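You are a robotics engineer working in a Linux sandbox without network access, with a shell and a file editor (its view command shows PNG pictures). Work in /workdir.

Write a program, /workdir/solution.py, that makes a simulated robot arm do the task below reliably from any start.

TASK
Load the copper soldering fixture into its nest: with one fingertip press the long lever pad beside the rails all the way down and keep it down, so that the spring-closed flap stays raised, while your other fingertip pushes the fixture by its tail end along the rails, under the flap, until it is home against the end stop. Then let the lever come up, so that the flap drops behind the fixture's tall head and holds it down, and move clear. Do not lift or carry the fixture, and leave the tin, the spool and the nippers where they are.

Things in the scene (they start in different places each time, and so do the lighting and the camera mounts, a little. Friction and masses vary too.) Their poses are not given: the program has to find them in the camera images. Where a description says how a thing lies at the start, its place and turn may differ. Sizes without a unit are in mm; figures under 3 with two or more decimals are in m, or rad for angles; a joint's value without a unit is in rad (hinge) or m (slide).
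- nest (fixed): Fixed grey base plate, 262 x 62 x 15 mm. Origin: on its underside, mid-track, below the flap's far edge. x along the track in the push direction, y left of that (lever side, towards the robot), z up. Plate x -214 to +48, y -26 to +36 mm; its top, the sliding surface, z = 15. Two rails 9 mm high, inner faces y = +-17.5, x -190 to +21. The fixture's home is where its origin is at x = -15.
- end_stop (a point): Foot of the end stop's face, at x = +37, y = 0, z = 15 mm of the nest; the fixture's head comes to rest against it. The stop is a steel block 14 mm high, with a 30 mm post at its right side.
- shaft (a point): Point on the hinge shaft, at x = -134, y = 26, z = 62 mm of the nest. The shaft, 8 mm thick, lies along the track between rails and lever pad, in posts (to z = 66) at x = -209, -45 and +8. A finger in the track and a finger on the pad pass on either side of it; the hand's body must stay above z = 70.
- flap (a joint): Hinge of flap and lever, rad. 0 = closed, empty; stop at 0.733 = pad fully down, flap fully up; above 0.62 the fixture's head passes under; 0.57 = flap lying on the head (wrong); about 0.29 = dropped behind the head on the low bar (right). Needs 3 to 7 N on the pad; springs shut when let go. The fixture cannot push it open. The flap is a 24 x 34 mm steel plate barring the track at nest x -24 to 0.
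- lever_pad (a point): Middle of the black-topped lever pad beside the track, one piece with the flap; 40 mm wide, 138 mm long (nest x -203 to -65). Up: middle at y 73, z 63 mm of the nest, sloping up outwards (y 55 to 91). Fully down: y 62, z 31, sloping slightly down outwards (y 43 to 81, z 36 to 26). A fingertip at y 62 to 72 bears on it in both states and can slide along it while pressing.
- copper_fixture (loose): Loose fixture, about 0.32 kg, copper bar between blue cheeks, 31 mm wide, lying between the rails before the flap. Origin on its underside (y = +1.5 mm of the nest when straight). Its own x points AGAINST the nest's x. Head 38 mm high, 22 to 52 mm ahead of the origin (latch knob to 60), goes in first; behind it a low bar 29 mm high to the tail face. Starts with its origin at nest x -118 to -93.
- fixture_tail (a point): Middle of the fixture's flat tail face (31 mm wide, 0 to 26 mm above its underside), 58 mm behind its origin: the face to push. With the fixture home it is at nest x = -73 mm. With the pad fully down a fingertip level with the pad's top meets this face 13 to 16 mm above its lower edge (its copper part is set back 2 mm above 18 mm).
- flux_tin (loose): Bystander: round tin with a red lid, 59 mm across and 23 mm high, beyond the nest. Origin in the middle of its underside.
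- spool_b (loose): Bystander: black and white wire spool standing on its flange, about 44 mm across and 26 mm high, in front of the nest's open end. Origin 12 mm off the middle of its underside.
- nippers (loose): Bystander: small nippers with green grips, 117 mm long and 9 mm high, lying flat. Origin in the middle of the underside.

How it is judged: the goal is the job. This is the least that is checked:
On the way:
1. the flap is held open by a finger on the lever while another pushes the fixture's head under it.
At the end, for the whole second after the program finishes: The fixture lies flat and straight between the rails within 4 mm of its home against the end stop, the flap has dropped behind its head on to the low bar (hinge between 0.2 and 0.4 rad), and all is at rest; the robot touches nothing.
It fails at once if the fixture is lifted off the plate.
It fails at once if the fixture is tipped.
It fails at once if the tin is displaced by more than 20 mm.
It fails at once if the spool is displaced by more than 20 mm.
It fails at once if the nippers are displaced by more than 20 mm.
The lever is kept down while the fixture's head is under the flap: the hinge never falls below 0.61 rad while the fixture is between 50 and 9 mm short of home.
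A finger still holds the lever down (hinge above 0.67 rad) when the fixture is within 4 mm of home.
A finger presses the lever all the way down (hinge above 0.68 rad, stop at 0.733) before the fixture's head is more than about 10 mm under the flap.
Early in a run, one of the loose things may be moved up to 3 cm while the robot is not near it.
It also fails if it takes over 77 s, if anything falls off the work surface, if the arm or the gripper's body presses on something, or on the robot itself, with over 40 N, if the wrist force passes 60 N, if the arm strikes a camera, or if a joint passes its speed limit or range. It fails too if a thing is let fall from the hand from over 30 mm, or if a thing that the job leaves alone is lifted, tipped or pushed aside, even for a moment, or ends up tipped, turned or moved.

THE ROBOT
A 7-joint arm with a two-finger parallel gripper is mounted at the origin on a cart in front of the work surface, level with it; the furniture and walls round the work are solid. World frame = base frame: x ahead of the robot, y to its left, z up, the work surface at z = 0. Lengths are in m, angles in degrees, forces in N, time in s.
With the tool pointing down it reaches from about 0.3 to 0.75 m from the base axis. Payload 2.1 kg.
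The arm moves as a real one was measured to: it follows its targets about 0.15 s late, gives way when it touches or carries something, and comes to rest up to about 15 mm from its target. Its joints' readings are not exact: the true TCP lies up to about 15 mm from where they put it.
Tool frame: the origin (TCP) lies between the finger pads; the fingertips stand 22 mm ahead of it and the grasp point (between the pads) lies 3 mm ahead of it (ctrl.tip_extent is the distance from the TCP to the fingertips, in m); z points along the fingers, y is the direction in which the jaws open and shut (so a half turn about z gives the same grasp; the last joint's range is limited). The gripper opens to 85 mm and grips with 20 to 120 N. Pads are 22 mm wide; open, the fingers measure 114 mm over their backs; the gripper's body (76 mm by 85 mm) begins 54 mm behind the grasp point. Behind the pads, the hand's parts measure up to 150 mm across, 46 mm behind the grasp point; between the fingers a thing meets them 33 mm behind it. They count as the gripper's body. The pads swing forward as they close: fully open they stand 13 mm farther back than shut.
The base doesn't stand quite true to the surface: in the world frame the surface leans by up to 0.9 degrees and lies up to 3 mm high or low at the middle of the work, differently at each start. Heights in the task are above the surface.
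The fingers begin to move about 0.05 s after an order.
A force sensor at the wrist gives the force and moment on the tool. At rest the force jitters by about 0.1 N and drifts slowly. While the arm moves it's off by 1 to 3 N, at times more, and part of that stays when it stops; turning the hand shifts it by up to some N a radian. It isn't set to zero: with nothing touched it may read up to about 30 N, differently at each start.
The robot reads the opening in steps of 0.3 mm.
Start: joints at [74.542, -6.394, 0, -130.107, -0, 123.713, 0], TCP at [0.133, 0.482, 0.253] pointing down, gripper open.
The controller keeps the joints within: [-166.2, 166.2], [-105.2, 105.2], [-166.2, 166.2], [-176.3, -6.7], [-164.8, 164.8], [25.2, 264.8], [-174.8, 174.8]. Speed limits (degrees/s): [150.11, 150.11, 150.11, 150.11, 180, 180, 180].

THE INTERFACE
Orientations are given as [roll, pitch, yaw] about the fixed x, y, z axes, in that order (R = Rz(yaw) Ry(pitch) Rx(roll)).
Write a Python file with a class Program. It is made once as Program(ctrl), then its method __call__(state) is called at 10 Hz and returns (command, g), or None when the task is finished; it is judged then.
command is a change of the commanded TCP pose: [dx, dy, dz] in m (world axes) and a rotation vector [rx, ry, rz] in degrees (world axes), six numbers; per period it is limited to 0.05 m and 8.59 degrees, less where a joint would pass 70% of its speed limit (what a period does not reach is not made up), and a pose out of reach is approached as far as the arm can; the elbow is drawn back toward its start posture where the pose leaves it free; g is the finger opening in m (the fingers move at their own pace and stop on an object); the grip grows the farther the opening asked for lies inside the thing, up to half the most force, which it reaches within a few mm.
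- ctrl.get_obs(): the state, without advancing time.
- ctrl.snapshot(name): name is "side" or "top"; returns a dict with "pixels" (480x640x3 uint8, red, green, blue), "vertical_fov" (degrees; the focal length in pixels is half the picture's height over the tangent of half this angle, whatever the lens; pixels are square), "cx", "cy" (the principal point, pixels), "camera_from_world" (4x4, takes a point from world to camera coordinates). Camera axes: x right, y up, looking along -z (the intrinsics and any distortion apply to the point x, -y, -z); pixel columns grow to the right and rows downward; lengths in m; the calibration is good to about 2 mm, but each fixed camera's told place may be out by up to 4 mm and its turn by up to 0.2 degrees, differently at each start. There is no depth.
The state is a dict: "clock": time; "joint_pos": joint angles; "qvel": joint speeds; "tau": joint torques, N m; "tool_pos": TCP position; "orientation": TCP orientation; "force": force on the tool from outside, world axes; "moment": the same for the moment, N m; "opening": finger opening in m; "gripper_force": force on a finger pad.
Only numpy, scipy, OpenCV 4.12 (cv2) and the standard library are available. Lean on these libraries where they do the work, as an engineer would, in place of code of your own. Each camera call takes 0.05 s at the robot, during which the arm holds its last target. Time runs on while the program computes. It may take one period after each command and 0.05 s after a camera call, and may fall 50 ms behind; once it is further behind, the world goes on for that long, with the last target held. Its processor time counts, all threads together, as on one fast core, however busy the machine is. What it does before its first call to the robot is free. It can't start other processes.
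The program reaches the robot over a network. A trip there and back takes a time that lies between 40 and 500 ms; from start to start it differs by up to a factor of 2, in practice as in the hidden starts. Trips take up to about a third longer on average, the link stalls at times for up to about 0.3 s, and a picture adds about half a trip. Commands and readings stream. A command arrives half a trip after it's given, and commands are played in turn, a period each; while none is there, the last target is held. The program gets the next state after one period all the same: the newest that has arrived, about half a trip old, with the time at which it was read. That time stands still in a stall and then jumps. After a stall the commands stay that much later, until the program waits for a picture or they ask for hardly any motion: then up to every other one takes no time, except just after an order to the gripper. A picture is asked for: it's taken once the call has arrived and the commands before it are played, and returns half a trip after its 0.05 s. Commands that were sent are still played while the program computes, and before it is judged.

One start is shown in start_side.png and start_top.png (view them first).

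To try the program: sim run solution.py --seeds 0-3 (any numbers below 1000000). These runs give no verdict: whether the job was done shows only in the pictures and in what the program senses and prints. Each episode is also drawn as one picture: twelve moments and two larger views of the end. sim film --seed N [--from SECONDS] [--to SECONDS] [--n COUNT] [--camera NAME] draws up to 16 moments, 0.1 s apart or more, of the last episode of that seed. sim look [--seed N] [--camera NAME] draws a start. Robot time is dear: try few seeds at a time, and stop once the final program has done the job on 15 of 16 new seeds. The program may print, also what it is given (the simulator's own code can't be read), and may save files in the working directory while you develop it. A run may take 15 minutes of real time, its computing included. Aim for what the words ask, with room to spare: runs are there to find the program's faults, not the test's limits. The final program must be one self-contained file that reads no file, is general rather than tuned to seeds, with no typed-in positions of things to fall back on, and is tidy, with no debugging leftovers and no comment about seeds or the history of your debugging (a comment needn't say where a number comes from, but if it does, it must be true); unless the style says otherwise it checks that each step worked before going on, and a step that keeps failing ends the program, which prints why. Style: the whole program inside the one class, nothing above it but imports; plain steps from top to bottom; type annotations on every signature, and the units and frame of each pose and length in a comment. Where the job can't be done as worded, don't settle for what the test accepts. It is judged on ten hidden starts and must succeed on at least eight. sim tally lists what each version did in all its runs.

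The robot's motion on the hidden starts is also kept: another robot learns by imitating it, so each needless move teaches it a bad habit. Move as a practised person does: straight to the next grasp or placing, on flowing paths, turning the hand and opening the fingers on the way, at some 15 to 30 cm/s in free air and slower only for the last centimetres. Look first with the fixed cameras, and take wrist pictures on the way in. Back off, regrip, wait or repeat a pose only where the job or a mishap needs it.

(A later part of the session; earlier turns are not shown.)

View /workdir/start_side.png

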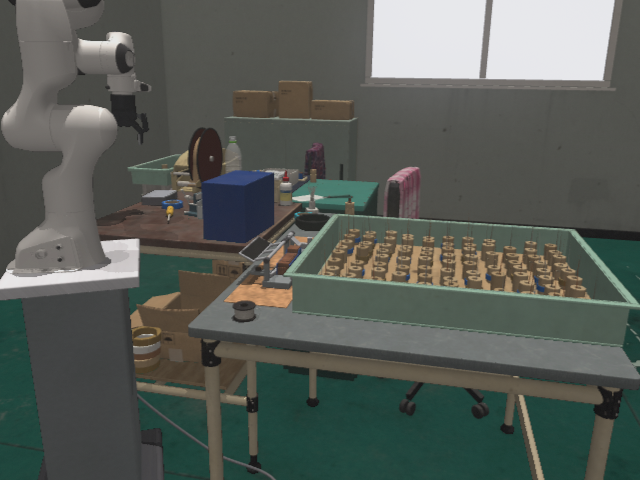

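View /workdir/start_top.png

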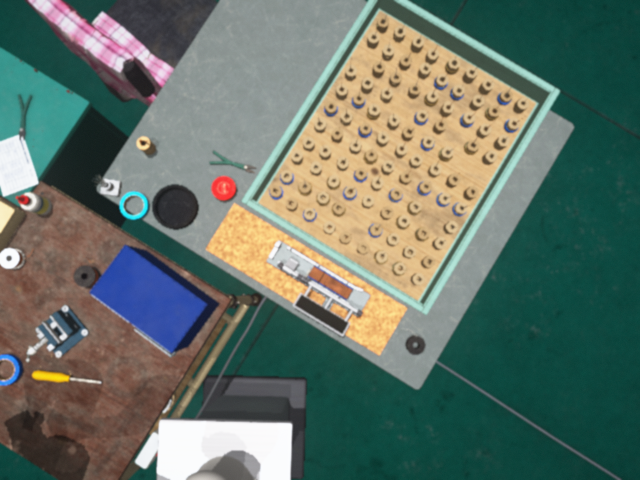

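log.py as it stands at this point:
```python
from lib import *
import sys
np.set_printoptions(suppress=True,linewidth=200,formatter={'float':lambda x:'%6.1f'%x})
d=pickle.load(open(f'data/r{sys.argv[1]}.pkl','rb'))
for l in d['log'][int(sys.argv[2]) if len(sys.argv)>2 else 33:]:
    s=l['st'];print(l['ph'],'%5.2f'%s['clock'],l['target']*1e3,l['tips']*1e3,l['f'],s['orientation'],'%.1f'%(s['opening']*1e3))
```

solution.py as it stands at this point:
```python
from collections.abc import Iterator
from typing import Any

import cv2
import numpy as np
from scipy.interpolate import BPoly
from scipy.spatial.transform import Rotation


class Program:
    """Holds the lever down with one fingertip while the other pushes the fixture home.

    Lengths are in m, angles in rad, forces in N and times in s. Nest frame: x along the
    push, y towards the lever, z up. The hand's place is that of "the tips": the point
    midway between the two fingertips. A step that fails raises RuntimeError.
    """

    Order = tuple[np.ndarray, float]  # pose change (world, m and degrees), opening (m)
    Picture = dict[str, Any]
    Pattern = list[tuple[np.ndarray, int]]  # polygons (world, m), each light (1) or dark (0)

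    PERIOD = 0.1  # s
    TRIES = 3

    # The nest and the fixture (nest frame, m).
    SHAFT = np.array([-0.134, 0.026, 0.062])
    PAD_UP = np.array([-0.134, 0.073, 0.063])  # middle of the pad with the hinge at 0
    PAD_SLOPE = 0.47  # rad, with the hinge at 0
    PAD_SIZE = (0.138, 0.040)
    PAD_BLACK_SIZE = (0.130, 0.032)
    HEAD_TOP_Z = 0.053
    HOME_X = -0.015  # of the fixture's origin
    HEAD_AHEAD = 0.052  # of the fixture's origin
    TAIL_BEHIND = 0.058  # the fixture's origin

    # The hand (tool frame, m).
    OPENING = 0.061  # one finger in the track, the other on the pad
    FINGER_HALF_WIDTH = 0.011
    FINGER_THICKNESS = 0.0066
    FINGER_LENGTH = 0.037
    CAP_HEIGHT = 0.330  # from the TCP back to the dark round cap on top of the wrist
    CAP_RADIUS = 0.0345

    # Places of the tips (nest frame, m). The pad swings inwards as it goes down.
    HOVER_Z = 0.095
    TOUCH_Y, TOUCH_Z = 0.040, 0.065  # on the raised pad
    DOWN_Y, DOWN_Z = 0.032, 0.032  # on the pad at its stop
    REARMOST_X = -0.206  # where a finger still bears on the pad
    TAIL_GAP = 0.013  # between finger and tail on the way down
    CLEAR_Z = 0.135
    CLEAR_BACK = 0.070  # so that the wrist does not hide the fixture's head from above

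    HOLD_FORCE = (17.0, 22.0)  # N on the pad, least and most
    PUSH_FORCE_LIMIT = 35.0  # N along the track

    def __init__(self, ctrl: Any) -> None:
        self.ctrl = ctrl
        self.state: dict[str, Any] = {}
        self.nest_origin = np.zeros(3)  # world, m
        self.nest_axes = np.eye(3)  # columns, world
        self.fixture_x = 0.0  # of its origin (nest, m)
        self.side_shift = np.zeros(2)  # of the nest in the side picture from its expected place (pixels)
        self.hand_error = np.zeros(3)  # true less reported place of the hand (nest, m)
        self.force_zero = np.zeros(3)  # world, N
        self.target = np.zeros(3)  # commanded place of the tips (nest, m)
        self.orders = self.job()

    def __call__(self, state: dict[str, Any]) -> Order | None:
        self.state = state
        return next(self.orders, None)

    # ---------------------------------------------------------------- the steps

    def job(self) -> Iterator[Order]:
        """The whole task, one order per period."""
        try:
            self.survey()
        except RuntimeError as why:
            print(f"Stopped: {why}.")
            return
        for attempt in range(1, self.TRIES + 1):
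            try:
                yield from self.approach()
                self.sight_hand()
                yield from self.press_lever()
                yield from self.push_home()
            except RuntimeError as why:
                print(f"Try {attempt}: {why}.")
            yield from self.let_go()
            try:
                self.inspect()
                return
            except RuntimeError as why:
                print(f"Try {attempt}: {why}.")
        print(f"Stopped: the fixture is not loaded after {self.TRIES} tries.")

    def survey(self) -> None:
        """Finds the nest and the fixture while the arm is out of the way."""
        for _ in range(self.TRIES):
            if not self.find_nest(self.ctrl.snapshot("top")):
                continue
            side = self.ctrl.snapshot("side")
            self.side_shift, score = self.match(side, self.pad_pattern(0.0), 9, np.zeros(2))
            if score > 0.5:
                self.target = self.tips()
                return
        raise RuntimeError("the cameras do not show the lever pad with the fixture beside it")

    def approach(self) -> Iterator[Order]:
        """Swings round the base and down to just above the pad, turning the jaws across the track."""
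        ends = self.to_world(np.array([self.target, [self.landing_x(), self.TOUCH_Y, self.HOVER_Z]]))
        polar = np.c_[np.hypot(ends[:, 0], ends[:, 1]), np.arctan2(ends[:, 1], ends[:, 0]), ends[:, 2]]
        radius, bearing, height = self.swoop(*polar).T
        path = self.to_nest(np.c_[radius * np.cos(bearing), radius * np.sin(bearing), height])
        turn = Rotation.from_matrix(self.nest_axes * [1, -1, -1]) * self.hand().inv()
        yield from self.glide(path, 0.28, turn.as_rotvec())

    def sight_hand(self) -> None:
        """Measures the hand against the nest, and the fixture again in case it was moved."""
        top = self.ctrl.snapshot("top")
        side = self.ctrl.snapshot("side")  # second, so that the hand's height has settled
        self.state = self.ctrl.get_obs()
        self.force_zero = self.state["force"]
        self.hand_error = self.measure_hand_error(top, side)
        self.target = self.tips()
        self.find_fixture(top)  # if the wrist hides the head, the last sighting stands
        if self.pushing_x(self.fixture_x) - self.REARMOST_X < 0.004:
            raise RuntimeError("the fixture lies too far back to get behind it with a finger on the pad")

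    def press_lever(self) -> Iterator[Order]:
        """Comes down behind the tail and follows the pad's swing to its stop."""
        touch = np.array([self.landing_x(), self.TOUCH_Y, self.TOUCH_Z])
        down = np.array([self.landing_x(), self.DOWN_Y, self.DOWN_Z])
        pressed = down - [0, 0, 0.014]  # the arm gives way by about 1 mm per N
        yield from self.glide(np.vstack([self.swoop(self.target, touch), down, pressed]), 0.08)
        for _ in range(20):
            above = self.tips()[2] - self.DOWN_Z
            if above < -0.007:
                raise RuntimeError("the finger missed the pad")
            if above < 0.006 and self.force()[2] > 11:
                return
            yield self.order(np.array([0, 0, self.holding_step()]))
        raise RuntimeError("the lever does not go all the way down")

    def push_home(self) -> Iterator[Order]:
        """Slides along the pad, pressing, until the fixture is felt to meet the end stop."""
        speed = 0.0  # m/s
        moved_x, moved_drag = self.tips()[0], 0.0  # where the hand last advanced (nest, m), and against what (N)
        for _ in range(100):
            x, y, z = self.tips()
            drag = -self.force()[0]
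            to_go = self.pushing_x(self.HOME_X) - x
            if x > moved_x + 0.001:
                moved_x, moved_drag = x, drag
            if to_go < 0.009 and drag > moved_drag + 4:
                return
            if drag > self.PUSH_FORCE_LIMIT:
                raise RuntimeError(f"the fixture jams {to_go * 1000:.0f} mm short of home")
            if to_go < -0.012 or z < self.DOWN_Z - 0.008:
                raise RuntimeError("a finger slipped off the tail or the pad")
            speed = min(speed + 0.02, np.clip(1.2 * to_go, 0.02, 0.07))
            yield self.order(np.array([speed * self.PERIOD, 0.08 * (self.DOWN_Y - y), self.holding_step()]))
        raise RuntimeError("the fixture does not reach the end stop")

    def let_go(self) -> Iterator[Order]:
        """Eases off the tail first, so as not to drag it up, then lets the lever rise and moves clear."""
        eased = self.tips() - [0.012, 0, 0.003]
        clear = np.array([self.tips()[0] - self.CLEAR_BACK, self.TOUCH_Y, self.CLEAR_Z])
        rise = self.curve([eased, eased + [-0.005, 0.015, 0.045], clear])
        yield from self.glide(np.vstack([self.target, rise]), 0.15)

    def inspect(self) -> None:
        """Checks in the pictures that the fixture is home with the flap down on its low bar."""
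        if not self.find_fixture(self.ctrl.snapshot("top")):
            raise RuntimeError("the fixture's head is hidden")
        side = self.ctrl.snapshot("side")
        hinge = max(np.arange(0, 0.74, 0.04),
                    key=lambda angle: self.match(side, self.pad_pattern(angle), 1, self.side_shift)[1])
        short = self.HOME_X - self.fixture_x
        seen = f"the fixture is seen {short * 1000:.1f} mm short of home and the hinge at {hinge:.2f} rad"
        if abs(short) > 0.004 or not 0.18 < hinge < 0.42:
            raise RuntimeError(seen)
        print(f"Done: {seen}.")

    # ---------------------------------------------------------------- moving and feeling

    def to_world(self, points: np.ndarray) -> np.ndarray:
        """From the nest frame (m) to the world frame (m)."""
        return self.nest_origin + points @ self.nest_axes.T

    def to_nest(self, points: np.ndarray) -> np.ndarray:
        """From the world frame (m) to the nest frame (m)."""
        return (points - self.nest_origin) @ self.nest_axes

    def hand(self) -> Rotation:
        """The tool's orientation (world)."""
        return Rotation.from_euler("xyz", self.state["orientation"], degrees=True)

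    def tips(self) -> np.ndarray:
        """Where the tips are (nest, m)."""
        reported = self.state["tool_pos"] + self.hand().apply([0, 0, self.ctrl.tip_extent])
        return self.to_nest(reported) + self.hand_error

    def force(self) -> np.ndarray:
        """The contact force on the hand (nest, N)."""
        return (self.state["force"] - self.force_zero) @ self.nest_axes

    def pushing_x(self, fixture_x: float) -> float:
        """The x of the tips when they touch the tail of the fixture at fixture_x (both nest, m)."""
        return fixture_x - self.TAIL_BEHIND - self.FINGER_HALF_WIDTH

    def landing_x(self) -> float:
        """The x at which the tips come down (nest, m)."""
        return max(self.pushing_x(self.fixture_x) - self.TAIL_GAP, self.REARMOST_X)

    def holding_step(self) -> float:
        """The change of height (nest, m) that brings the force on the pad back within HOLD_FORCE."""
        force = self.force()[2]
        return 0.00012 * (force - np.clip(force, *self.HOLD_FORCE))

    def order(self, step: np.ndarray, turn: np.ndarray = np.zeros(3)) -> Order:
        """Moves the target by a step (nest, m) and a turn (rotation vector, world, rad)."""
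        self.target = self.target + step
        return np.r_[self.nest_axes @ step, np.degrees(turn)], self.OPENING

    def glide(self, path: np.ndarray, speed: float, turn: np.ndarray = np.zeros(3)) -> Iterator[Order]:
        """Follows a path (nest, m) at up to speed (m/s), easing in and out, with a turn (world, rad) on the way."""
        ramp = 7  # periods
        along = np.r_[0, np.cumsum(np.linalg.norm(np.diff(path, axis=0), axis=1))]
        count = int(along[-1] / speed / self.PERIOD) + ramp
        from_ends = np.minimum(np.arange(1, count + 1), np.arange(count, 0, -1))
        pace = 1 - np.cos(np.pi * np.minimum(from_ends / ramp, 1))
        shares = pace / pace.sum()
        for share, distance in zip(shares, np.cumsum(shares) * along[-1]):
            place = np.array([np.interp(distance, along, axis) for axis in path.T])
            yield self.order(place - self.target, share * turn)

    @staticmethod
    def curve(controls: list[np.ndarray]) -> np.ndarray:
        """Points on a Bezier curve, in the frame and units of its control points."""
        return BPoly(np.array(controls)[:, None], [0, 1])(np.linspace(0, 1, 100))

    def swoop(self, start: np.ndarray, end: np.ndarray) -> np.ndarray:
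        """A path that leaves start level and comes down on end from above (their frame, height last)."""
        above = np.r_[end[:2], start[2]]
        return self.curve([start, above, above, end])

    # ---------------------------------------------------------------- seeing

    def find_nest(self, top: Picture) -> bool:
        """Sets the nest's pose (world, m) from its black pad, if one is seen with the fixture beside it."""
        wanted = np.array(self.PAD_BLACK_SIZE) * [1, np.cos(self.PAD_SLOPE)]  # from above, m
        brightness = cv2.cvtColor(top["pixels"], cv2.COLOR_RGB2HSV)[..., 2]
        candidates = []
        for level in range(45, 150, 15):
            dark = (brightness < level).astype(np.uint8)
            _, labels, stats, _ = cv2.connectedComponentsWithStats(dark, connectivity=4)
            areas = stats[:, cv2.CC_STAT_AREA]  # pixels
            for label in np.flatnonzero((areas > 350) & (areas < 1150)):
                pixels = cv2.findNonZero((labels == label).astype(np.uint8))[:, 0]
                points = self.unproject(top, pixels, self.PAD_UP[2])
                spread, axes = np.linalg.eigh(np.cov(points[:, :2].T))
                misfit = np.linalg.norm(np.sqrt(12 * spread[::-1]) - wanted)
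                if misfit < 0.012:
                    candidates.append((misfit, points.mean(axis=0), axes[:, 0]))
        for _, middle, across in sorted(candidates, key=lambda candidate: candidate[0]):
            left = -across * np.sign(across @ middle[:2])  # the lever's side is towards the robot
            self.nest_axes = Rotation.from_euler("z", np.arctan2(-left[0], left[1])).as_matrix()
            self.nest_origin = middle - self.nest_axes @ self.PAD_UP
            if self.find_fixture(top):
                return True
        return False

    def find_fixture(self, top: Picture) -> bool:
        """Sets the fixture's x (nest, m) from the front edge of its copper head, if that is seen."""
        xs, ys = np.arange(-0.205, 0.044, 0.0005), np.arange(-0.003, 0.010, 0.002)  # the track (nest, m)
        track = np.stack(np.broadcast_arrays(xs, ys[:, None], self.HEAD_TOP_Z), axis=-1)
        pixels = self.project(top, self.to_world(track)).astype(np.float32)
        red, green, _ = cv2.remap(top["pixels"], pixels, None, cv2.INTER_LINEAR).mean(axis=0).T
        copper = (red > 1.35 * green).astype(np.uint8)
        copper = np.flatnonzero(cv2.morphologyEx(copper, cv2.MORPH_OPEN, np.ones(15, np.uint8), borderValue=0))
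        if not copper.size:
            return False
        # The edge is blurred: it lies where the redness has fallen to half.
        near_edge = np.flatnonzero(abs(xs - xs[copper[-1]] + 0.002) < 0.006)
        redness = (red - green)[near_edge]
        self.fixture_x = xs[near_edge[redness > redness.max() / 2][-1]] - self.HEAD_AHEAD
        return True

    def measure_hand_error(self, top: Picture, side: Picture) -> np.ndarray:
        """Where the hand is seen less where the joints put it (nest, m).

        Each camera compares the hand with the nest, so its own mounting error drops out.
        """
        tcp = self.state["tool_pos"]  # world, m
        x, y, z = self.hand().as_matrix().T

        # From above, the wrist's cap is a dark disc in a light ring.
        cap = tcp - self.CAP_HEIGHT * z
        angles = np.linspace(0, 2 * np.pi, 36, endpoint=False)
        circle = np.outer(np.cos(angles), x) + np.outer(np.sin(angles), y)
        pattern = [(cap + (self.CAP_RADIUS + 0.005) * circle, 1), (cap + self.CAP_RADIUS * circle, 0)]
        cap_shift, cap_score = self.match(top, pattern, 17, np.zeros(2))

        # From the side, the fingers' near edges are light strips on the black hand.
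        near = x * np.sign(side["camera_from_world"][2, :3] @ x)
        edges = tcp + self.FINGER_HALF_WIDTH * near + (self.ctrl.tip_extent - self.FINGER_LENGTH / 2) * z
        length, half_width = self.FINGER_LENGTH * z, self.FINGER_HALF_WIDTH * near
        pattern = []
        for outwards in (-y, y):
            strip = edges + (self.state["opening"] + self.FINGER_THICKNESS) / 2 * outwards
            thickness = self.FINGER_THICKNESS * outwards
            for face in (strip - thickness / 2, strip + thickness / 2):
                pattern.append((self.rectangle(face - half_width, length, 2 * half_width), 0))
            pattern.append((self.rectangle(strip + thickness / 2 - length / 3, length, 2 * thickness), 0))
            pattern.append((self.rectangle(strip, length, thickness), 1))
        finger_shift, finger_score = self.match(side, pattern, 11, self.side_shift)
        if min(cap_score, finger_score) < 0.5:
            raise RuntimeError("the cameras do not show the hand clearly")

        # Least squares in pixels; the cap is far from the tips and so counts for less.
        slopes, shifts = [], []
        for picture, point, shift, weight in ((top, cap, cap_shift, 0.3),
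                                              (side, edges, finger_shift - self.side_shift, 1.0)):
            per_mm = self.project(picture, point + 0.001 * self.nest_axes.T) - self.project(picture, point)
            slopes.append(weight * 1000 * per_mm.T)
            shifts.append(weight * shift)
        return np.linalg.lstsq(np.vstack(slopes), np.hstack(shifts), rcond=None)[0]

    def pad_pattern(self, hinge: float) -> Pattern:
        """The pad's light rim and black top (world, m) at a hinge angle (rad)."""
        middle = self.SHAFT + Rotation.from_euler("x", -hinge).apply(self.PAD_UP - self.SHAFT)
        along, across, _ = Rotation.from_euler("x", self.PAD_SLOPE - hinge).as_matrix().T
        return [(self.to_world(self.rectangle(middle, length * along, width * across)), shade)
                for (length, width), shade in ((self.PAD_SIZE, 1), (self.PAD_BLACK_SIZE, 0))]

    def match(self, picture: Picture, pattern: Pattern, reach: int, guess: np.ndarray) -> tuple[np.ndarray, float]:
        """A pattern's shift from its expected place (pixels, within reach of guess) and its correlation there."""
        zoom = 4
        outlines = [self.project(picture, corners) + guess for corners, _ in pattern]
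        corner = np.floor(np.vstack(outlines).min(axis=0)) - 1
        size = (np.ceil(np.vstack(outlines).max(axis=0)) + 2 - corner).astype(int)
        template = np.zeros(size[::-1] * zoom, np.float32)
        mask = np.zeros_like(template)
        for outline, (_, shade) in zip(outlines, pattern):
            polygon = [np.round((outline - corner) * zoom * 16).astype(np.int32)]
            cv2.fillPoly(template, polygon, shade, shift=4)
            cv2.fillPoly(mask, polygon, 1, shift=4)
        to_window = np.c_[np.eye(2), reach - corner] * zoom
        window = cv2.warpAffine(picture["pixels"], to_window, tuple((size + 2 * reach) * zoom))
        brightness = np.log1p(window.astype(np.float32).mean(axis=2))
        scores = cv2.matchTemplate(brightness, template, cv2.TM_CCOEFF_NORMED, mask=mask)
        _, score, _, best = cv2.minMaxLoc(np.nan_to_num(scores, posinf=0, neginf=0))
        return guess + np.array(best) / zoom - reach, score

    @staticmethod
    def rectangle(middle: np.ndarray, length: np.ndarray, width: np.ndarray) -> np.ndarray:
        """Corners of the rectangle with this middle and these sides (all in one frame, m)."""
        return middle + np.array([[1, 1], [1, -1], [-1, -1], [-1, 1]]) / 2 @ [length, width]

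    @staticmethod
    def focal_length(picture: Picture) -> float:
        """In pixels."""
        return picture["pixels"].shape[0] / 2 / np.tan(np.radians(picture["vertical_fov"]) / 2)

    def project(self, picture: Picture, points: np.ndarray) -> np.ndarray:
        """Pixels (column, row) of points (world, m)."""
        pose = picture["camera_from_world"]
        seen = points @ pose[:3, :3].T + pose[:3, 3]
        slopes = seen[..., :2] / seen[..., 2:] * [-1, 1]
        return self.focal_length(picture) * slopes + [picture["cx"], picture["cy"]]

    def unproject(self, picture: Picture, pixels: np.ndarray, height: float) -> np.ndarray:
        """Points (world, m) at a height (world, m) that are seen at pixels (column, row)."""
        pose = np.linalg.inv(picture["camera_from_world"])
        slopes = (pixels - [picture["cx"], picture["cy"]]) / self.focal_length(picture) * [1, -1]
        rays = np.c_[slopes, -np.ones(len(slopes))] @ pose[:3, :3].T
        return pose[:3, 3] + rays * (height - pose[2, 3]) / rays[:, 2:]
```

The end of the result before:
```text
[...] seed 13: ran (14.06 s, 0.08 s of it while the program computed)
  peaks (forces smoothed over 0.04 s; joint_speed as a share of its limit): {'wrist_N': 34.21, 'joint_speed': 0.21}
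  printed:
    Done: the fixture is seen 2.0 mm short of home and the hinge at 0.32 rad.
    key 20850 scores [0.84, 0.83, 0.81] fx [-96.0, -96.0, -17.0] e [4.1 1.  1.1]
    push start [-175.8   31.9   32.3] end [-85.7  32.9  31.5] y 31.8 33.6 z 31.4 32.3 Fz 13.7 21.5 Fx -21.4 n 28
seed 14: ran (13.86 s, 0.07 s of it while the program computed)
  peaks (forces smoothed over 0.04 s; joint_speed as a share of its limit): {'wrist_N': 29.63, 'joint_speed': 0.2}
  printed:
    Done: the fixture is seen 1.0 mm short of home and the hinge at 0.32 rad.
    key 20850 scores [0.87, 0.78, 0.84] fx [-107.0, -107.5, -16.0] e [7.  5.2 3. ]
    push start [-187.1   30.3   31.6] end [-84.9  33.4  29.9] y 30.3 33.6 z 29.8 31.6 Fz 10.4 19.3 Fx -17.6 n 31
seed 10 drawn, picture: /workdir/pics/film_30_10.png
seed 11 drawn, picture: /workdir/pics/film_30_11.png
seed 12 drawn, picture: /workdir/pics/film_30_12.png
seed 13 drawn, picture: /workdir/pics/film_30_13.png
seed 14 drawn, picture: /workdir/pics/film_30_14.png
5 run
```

```bash
cd /workdir; python3 log.py 24730 80; (cat solution.py wrap.py; cat <<'E'
Logged=Program
class Program(Logged):
    bad=True
    def sight_hand(s):
        super().sight_hand()
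        if s.bad: s.fixture_x+=.03; s.bad=False
E
) > fault.py; sim run fault.py --seeds 15; sim film --seed 12 --from 6 --to 12.5 --n 12 --camera side
```

```text
h  9.32 [ -65.7   31.3   14.0] [ -92.5   33.0   31.2] [ -13.2    4.2   17.5] [-179.8    0.0   57.6] 61.0
h  9.42 [ -63.7   31.2   14.0] [ -89.9   33.0   31.2] [ -14.7    4.7   17.6] [-179.8    0.0   57.6] 61.0
h  9.51 [ -61.7   31.1   14.0] [ -89.1   32.9   31.2] [ -16.5    5.0   18.7] [-179.8    0.1   57.8] 61.0
h  9.60 [ -59.7   31.0   14.0] [ -89.0   32.9   31.2] [ -17.5    4.8   18.4] [-179.8    0.2   57.8] 61.0
h  9.70 [ -57.7   31.0   14.0] [ -88.9   32.9   31.2] [ -18.8    4.7   18.3] [-179.8    0.3   57.8] 61.0
h  9.81 [ -55.7   30.9   14.0] [ -88.8   32.9   31.2] [ -20.0    5.1   18.6] [-179.8    0.5   57.9] 61.0
h  9.92 [ -53.7   30.8   14.0] [ -85.8   32.8   31.2] [ -22.5    5.0   20.4] [-179.8    0.5   57.6] 61.0
h 10.01 [ -51.7   30.8   14.0] [ -85.9   32.8   31.2] [ -20.4    5.4   18.5] [-179.7    0.6   57.3] 61.0
h 10.11 [ -49.7   30.7   14.0] [ -85.8   32.8   31.2] [ -21.9    5.5   18.7] [-179.7    0.6   57.3] 61.0
h 10.22 [ -47.7   30.6   14.0] [ -85.8   32.8   31.3] [ -23.1    5.5   18.7] [-179.6    0.8   57.3] 61.0
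h 10.31 [ -45.7   30.6   14.0] [ -85.7   32.8   31.3] [ -24.3    5.5   19.0] [-179.6    0.9   57.3] 61.0
h 10.42 [ -43.7   30.5   14.0] [ -85.4   32.8   31.3] [ -25.8    5.8   19.3] [-179.6    1.0   57.0] 61.0
l 10.52 [ -44.4   30.5   14.2] [ -85.1   32.8   31.3] [ -28.2    6.0   19.5] [-179.5    1.1   56.8] 61.0
l 10.62 [ -47.1   30.7   14.9] [ -85.1   32.8   31.3] [ -28.0    6.2   19.6] [-179.5    1.2   56.7] 61.0
l 10.72 [ -52.7   30.9   16.4] [ -84.9   32.9   31.3] [ -29.3    6.3   20.0] [-179.5    1.3   56.4] 61.0
l 10.82 [ -61.6   31.3   18.8] [ -84.6   32.9   31.4] [ -29.8    6.3   19.9] [-179.4    1.4   56.3] 61.0
l 10.92 [ -73.3   31.8   21.9] [ -84.7   32.9   31.4] [ -29.6    6.3   19.5] [-179.4    1.4   56.2] 61.0
l 11.02 [ -87.0   32.4   25.6] [ -84.7   32.9   31.4] [ -29.0    6.3   19.6] [-179.4    1.4   56.2] 61.0
l 11.12 [ -97.7   34.2   32.5] [ -85.0   32.8   31.4] [ -23.5    6.9   19.1] [-179.4    1.4   56.2] 61.0
l 11.21 [-101.0   37.9   46.7] [ -85.4   32.7   31.4] [ -17.5    7.8   18.3] [-179.4    1.4   56.1] 61.0
l 11.31 [-106.0   40.4   60.5] [ -85.9   32.6   31.4] [  -9.0    7.8   14.1] [-179.4    1.4   56.0] 61.0
l 11.40 [-112.3   41.9   74.0] [ -86.4   32.6   31.4] [  -0.5    7.1   10.7] [-179.3    1.1   55.9] 61.0
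l 11.51 [-119.6   42.6   87.0] [ -87.6   32.4   32.1] [   2.8    2.5    2.2] [-179.2    0.7   55.8] 61.0
l 11.62 [-127.7   42.7   99.6] [ -93.4   28.9   37.0] [   0.9    1.9    1.9] [-179.7    0.5   55.7] 61.0
l 11.72 [-136.0   42.2  111.2] [ -99.1   26.2   48.0] [   0.8    1.0    0.9] [ 179.7    0.3   55.6] 61.0
l 11.82 [-143.4   41.5  120.8] [-104.6   25.2   63.4] [  -0.4    0.0   -0.9] [ 179.3    0.0   55.5] 61.0
l 11.89 [-149.1   40.8  127.9] [-109.3   25.9   75.2] [   0.6   -0.5   -0.7] [ 179.2   -0.1   55.5] 61.0
l 12.02 [-152.8   40.3  132.3] [-118.7   27.6   93.5] [  -0.3   -1.1    0.3] [ 179.2   -0.2   55.4] 61.0
l 12.12 [-154.7   40.1  134.4] [-127.2   28.4  106.2] [   0.4    0.0    0.6] [ 179.3   -0.3   55.3] 61.0
l 12.22 [-155.1   40.0  135.0] [-135.4   28.5  116.9] [  -0.8   -0.1   -0.4] [ 179.3   -0.4   55.3] 61.0
l 12.32 [-155.1   40.0  135.0] [-142.0   28.8  125.1] [  -0.6   -0.2    0.6] [ 179.3   -0.4   55.3] 61.0
seed 15: ran (21.92 s, 0.14 s of it while the program computed)
  peaks (forces smoothed over 0.04 s; joint_speed as a share of its limit): {'wrist_N': 34.19, 'joint_speed': 0.2}
  printed:
    Try 1: the lever does not go all the way down.
    Try 1: the fixture is seen 92.0 mm short of home and the hinge at 0.04 rad.
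    Done: the fixture is seen 1.0 mm short of home and the hinge at 0.32 rad.
    key 21481 scores [0.86, 0.76, 0.84, 0.76, 0.85] fx [-107.0, -107.0, -107.0, -107.0, -16.0] e [1.7 2.5 6.7]
    push start [-189.8   29.2   32.7] end [-88.4  31.1  33.3] y 29.2 32.0 z 32.5 33.3 Fz 11.9 19.1 Fx -23.4 n 30
seed 15 drawn, picture: /workdir/pics/film_31_15.png
1 run
picture: /workdir/pics/part_0_12.png
```

View /workdir/pics/part_0_12.png

```bash
cd /workdir; python3 - <<'E'
import re
s=open('solution.py').read()
def rep(a,b):
    global s
    assert s.count(a)==1,a
    s=s.replace(a,b)
rep("""    HEAD_AHEAD = 0.052  # of the fixture's origin
    TAIL_BEHIND = 0.058  # the fixture's origin
""","""    HEAD_AHEAD = 0.052  # from the fixture's origin to the front of its head
    TAIL_BEHIND = 0.058  # from the fixture's origin to its tail face
""")
rep("""        speed = 0.0  # m/s
        moved_x, moved_drag = self.tips()[0], 0.0  # where the hand last advanced (nest, m), and against what (N)
""","""        speed = 0.0  # m/s
        moved_x, moved_drag = self.tips()[0], 0.0  # where the hand last advanced (nest, m), and against what (N)
""")
rep("""            x, y, z = self.tips()
            drag = -self.force()[0]
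            to_go = self.pushing_x(self.HOME_X) - x
""","""            x, y, z = self.tips()  # nest, m
            drag = -self.force()[0]  # N
            to_go = self.pushing_x(self.HOME_X) - x  # m
""")
rep("drag > moved_drag + 4:\n","drag > moved_drag + 4:  # near home, and more force gives no more travel\n")
rep("""        touch = np.array([self.landing_x(), self.TOUCH_Y, self.TOUCH_Z])
        down = np.array([self.landing_x(), self.DOWN_Y, self.DOWN_Z])
""","""        touch = np.array([self.landing_x(), self.TOUCH_Y, self.TOUCH_Z])  # nest, m
        down = np.array([self.landing_x(), self.DOWN_Y, self.DOWN_Z])  # nest, m
""")
rep("above = self.tips()[2] - self.DOWN_Z\n","above = self.tips()[2] - self.DOWN_Z  # m\n")
rep("self.force()[2] > 11:\n","self.force()[2] > 11:  # N, more than the lever's spring can give\n")
rep("eased = self.tips() - [0.012, 0, 0.003]\n","eased = self.tips() - [0.012, 0, 0.003]  # nest, m\n")
rep("self.TOUCH_Y, self.CLEAR_Z])\n","self.TOUCH_Y, self.CLEAR_Z])  # nest, m\n")
rep("short = self.HOME_X - self.fixture_x\n","short = self.HOME_X - self.fixture_x  # m\n")
rep("""        ends = self.to_world(np.array([self.target, [self.landing_x(), self.TOUCH_Y, self.HOVER_Z]]))
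""","""        hover = [self.landing_x(), self.TOUCH_Y, self.HOVER_Z]  # nest, m
        ends = self.to_world(np.array([self.target, hover]))  # world, m
""")
rep("self.swoop(*polar).T\n","self.swoop(*polar).T  # about the base: m, rad, m\n")
rep("x, y, z = self.hand().as_matrix().T\n","x, y, z = self.hand().as_matrix().T  # the tool's axes (world)\n")
rep("cap = tcp - self.CAP_HEIGHT * z\n","cap = tcp - self.CAP_HEIGHT * z  # world, m\n")
rep("""        near = x * np.sign(side["camera_from_world"][2, :3] @ x)
        edges = tcp + self.FINGER_HALF_WIDTH * near + (self.ctrl.tip_extent - self.FINGER_LENGTH / 2) * z
        length, half_width = self.FINGER_LENGTH * z, self.FINGER_HALF_WIDTH * near
""","""        near = x * np.sign(side["camera_from_world"][2, :3] @ x)
        length, half_width = self.FINGER_LENGTH * z, self.FINGER_HALF_WIDTH * near  # world, m
        edges = tcp + half_width + self.ctrl.tip_extent * z - length / 2  # midway between the strips (world, m)
""")
open('solution.py','w').write(s)
print([c for c in re.findall(r'\b[A-Z][A-Z_]{3,}\b',s) if s.count(c)==1], max(map(len,s.splitlines())))
E
sim run solution.py --seeds 100-107
```

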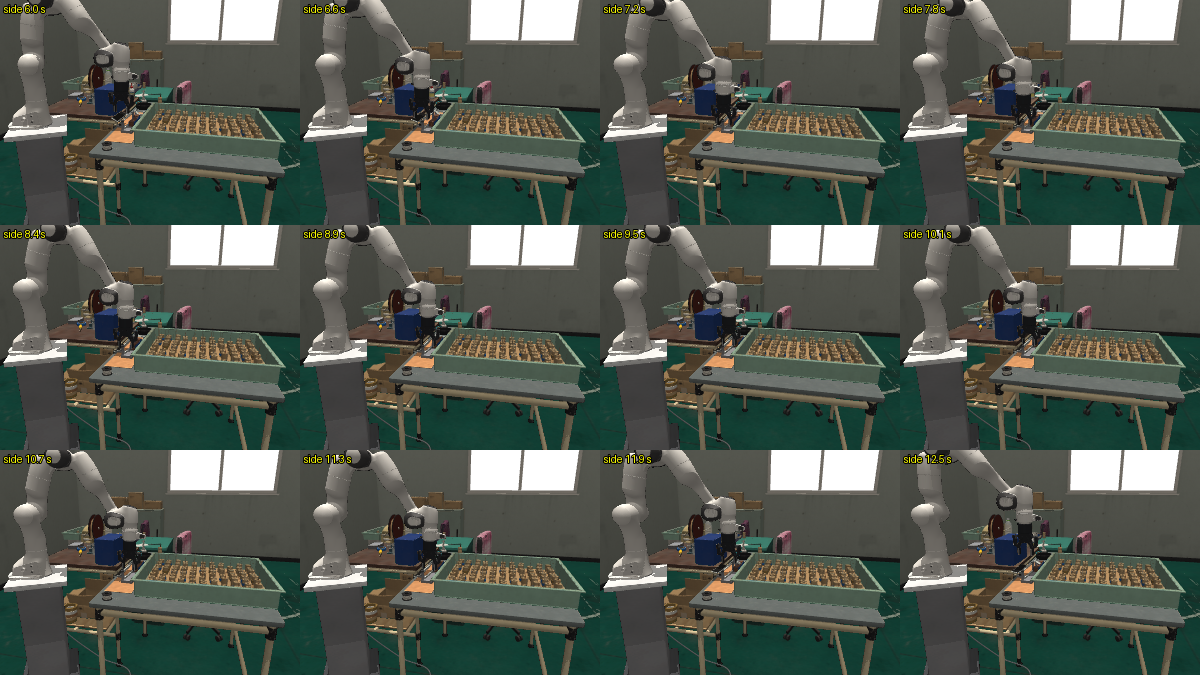

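```text
['CC_STAT_AREA', 'INTER_LINEAR', 'MORPH_OPEN', 'TM_CCOEFF_NORMED'] 116
seed 100: ran (14.18 s)
  peaks (forces smoothed over 0.04 s; joint_speed as a share of its limit): {'wrist_N': 31.29, 'joint_speed': 0.19}
  printed:
    Done: the fixture is seen 1.5 mm short of home and the hinge at 0.32 rad.
seed 101: ran (14.22 s)
  peaks (forces smoothed over 0.04 s; joint_speed as a share of its limit): {'wrist_N': 34.41, 'joint_speed': 0.2}
  printed:
    Done: the fixture is seen 2.0 mm short of home and the hinge at 0.28 rad.
seed 102: ran (13.43 s)
  peaks (forces smoothed over 0.04 s; joint_speed as a share of its limit): {'wrist_N': 27.01, 'joint_speed': 0.18}
  printed:
    Done: the fixture is seen -0.0 mm short of home and the hinge at 0.36 rad.
seed 103: ran (13.59 s)
  peaks (forces smoothed over 0.04 s; joint_speed as a share of its limit): {'wrist_N': 28.98, 'joint_speed': 0.19}
  printed:
    Done: the fixture is seen 1.0 mm short of home and the hinge at 0.32 rad.
seed 104: ran (14.56 s)
  peaks (forces smoothed over 0.04 s; joint_speed as a share of its limit): {'wrist_N': 30.03, 'joint_speed': 0.2}
  printed:
    Done: the fixture is seen 1.0 mm short of home and the hinge at 0.24 rad.
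seed 105: ran (14.31 s)
  peaks (forces smoothed over 0.04 s; joint_speed as a share of its limit): {'wrist_N': 28.85, 'joint_speed': 0.2}
  printed:
    Done: the fixture is seen 0.5 mm short of home and the hinge at 0.24 rad.
seed 106: ran (14.53 s)
  peaks (forces smoothed over 0.04 s; joint_speed as a share of its limit): {'wrist_N': 28.75, 'joint_speed': 0.2}
  printed:
    Done: the fixture is seen 1.0 mm short of home and the hinge at 0.28 rad.
seed 107: ran (14.22 s)
  peaks (forces smoothed over 0.04 s; joint_speed as a share of its limit): {'wrist_N': 28.0, 'joint_speed': 0.2}
  printed:
    Done: the fixture is seen 1.5 mm short of home and the hinge at 0.32 rad.
seed 100 drawn, picture: /workdir/pics/film_39_100.png
seed 101 drawn, picture: /workdir/pics/film_39_101.png
seed 102 drawn, picture: /workdir/pics/film_39_102.png
seed 103 drawn, picture: /workdir/pics/film_39_103.png
seed 104 drawn, picture: /workdir/pics/film_39_104.png
seed 105 drawn, picture: /workdir/pics/film_39_105.png
seed 106 drawn, picture: /workdir/pics/film_39_106.png
seed 107 drawn, picture: /workdir/pics/film_39_107.png
8 run
```

```bash
cd /workdir; sim run solution.py --seeds 108-115 | grep -v drawn; sim tally; python3 - <<'E'
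import cv2,glob,numpy as np
T=[cv2.imread(glob.glob(f'pics/film_*_{s}.png')[0])[675:,:600] for s in range(100,116)]
T=[cv2.resize(t[170:330,180:380],None,fx=2.5,fy=2.5,interpolation=cv2.INTER_CUBIC) for t in T]
cv2.imwrite('t.png',np.vstack([np.hstack(T[i:i+4]) for i in range(0,16,4)]))
E
```

View /workdir/t.png

```text
seed 108: ran (14.02 s)
  peaks (forces smoothed over 0.04 s; joint_speed as a share of its limit): {'wrist_N': 31.68, 'joint_speed': 0.18}
  printed:
    Done: the fixture is seen 0.5 mm short of home and the hinge at 0.32 rad.
seed 109: ran (15.37 s)
  peaks (forces smoothed over 0.04 s; joint_speed as a share of its limit): {'wrist_N': 32.89, 'joint_speed': 0.19}
  printed:
    Done: the fixture is seen 2.0 mm short of home and the hinge at 0.32 rad.
seed 110: ran (14.38 s)
  peaks (forces smoothed over 0.04 s; joint_speed as a share of its limit): {'wrist_N': 28.88, 'joint_speed': 0.21}
  printed:
    Done: the fixture is seen -0.0 mm short of home and the hinge at 0.32 rad.
seed 111: ran (14.57 s)
  peaks (forces smoothed over 0.04 s; joint_speed as a share of its limit): {'wrist_N': 35.28, 'joint_speed': 0.19}
  printed:
    Done: the fixture is seen 0.5 mm short of home and the hinge at 0.32 rad.
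seed 112: ran (14.77 s)
  peaks (forces smoothed over 0.04 s; joint_speed as a share of its limit): {'wrist_N': 30.93, 'joint_speed': 0.2}
  printed:
    Done: the fixture is seen 1.0 mm short of home and the hinge at 0.36 rad.
seed 113: ran (14.48 s)
  peaks (forces smoothed over 0.04 s; joint_speed as a share of its limit): {'wrist_N': 32.0, 'joint_speed': 0.22}
  printed:
    Done: the fixture is seen 0.5 mm short of home and the hinge at 0.32 rad.
seed 114: ran (13.38 s)
  peaks (forces smoothed over 0.04 s; joint_speed as a share of its limit): {'wrist_N': 29.09, 'joint_speed': 0.21}
  printed:
    Done: the fixture is seen 2.0 mm short of home and the hinge at 0.32 rad.
seed 115: ran (13.52 s)
  peaks (forces smoothed over 0.04 s; joint_speed as a share of its limit): {'wrist_N': 26.02, 'joint_speed': 0.19}
  printed:
    Done: the fixture is seen 0.5 mm short of home and the hinge at 0.28 rad.
8 run
version 1, grab.py: 2 runs, on seeds 0-1; peak wrist force 0 N, highest fall 0 mm, largest shift of a thing to be left alone 0 mm
version 2, grab.py: 8 runs, on seeds 0-7; peak wrist force 0 N, highest fall 0 mm, largest shift of a thing to be left alone 0 mm
version 3, hover.py: 3 runs, on seeds 0-2; peak wrist force 1 N, highest fall 0 mm, largest shift of a thing to be left alone 0 mm
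version 4, dev.py: 1 runs, on seeds 0; peak wrist force 28 N, highest fall 0 mm, largest shift of a thing to be left alone 0 mm
version 5, dev.py: 4 runs, on seeds 0-3; peak wrist force 34 N, highest fall 0 mm, largest shift of a thing to be left alone 0 mm
version 6, dev.py: 6 runs, on seeds 4-9; peak wrist force 33 N, highest fall 0 mm, largest shift of a thing to be left alone 0 mm
version 7, dev.py: 6 runs, on seeds 6,10-14; peak wrist force 36 N, highest fall 0 mm, largest shift of a thing to be left alone 0 mm
version 8, fault.py: 1 runs, on seeds 15; peak wrist force 34 N, highest fall 0 mm, largest shift of a thing to be left alone 0 mm
version 9, solution.py as it stands: 16 runs, on seeds 100-115; peak wrist force 35 N, highest fall 0 mm, largest shift of a thing to be left alone 0 mm
```

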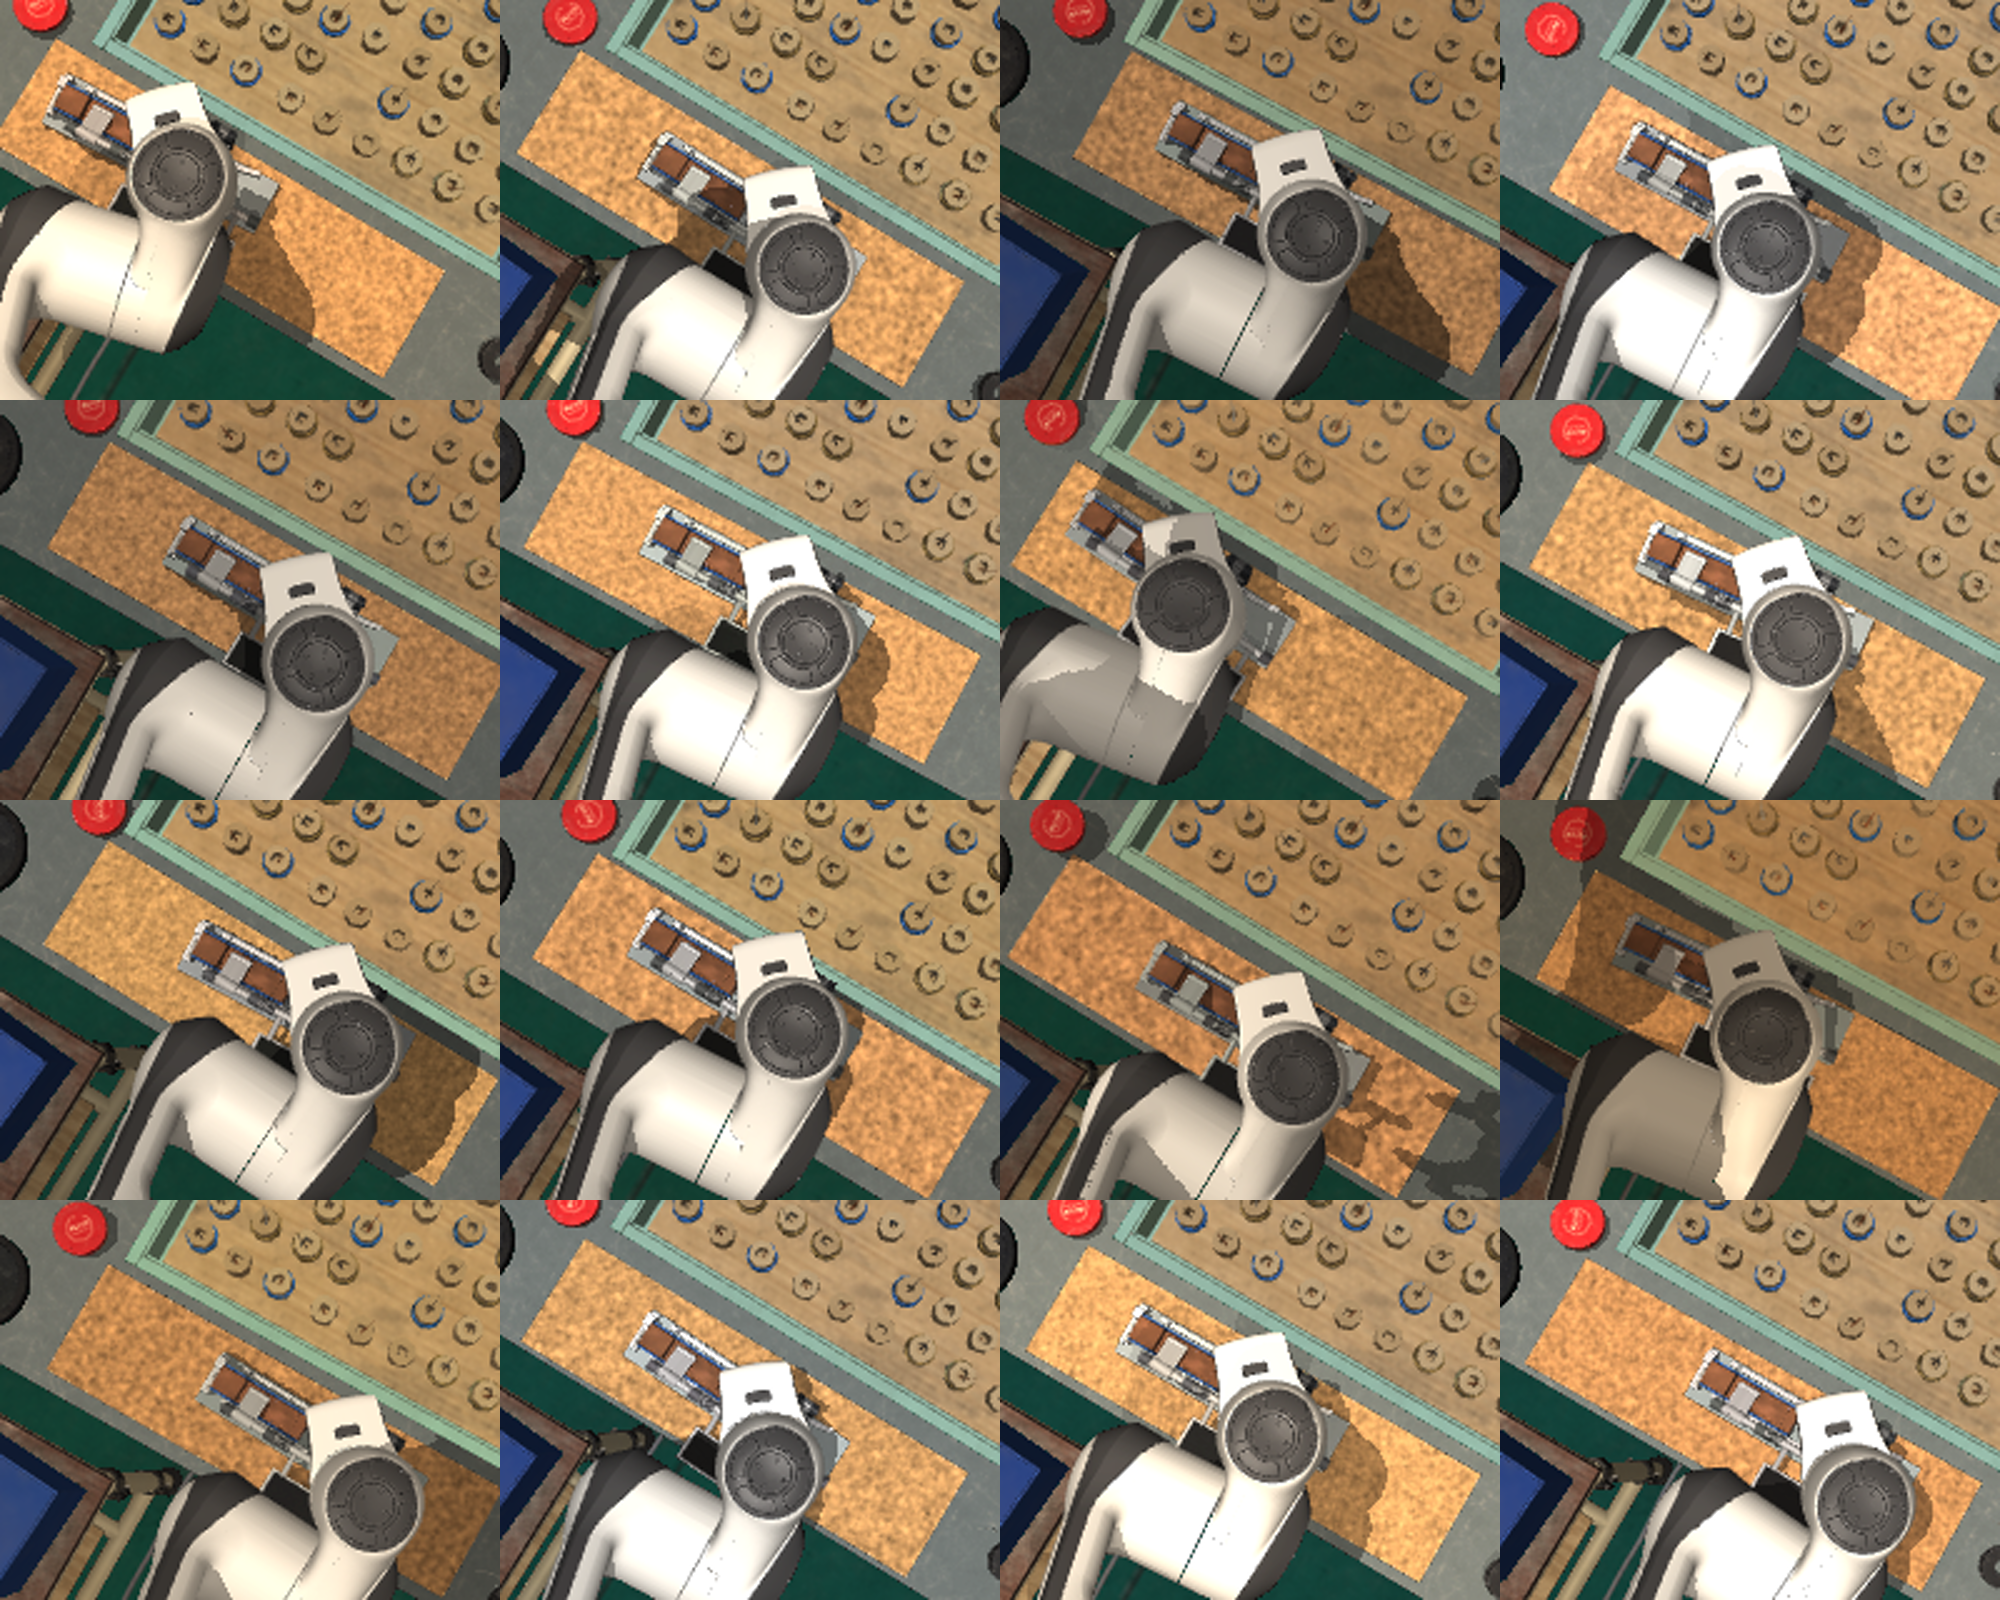

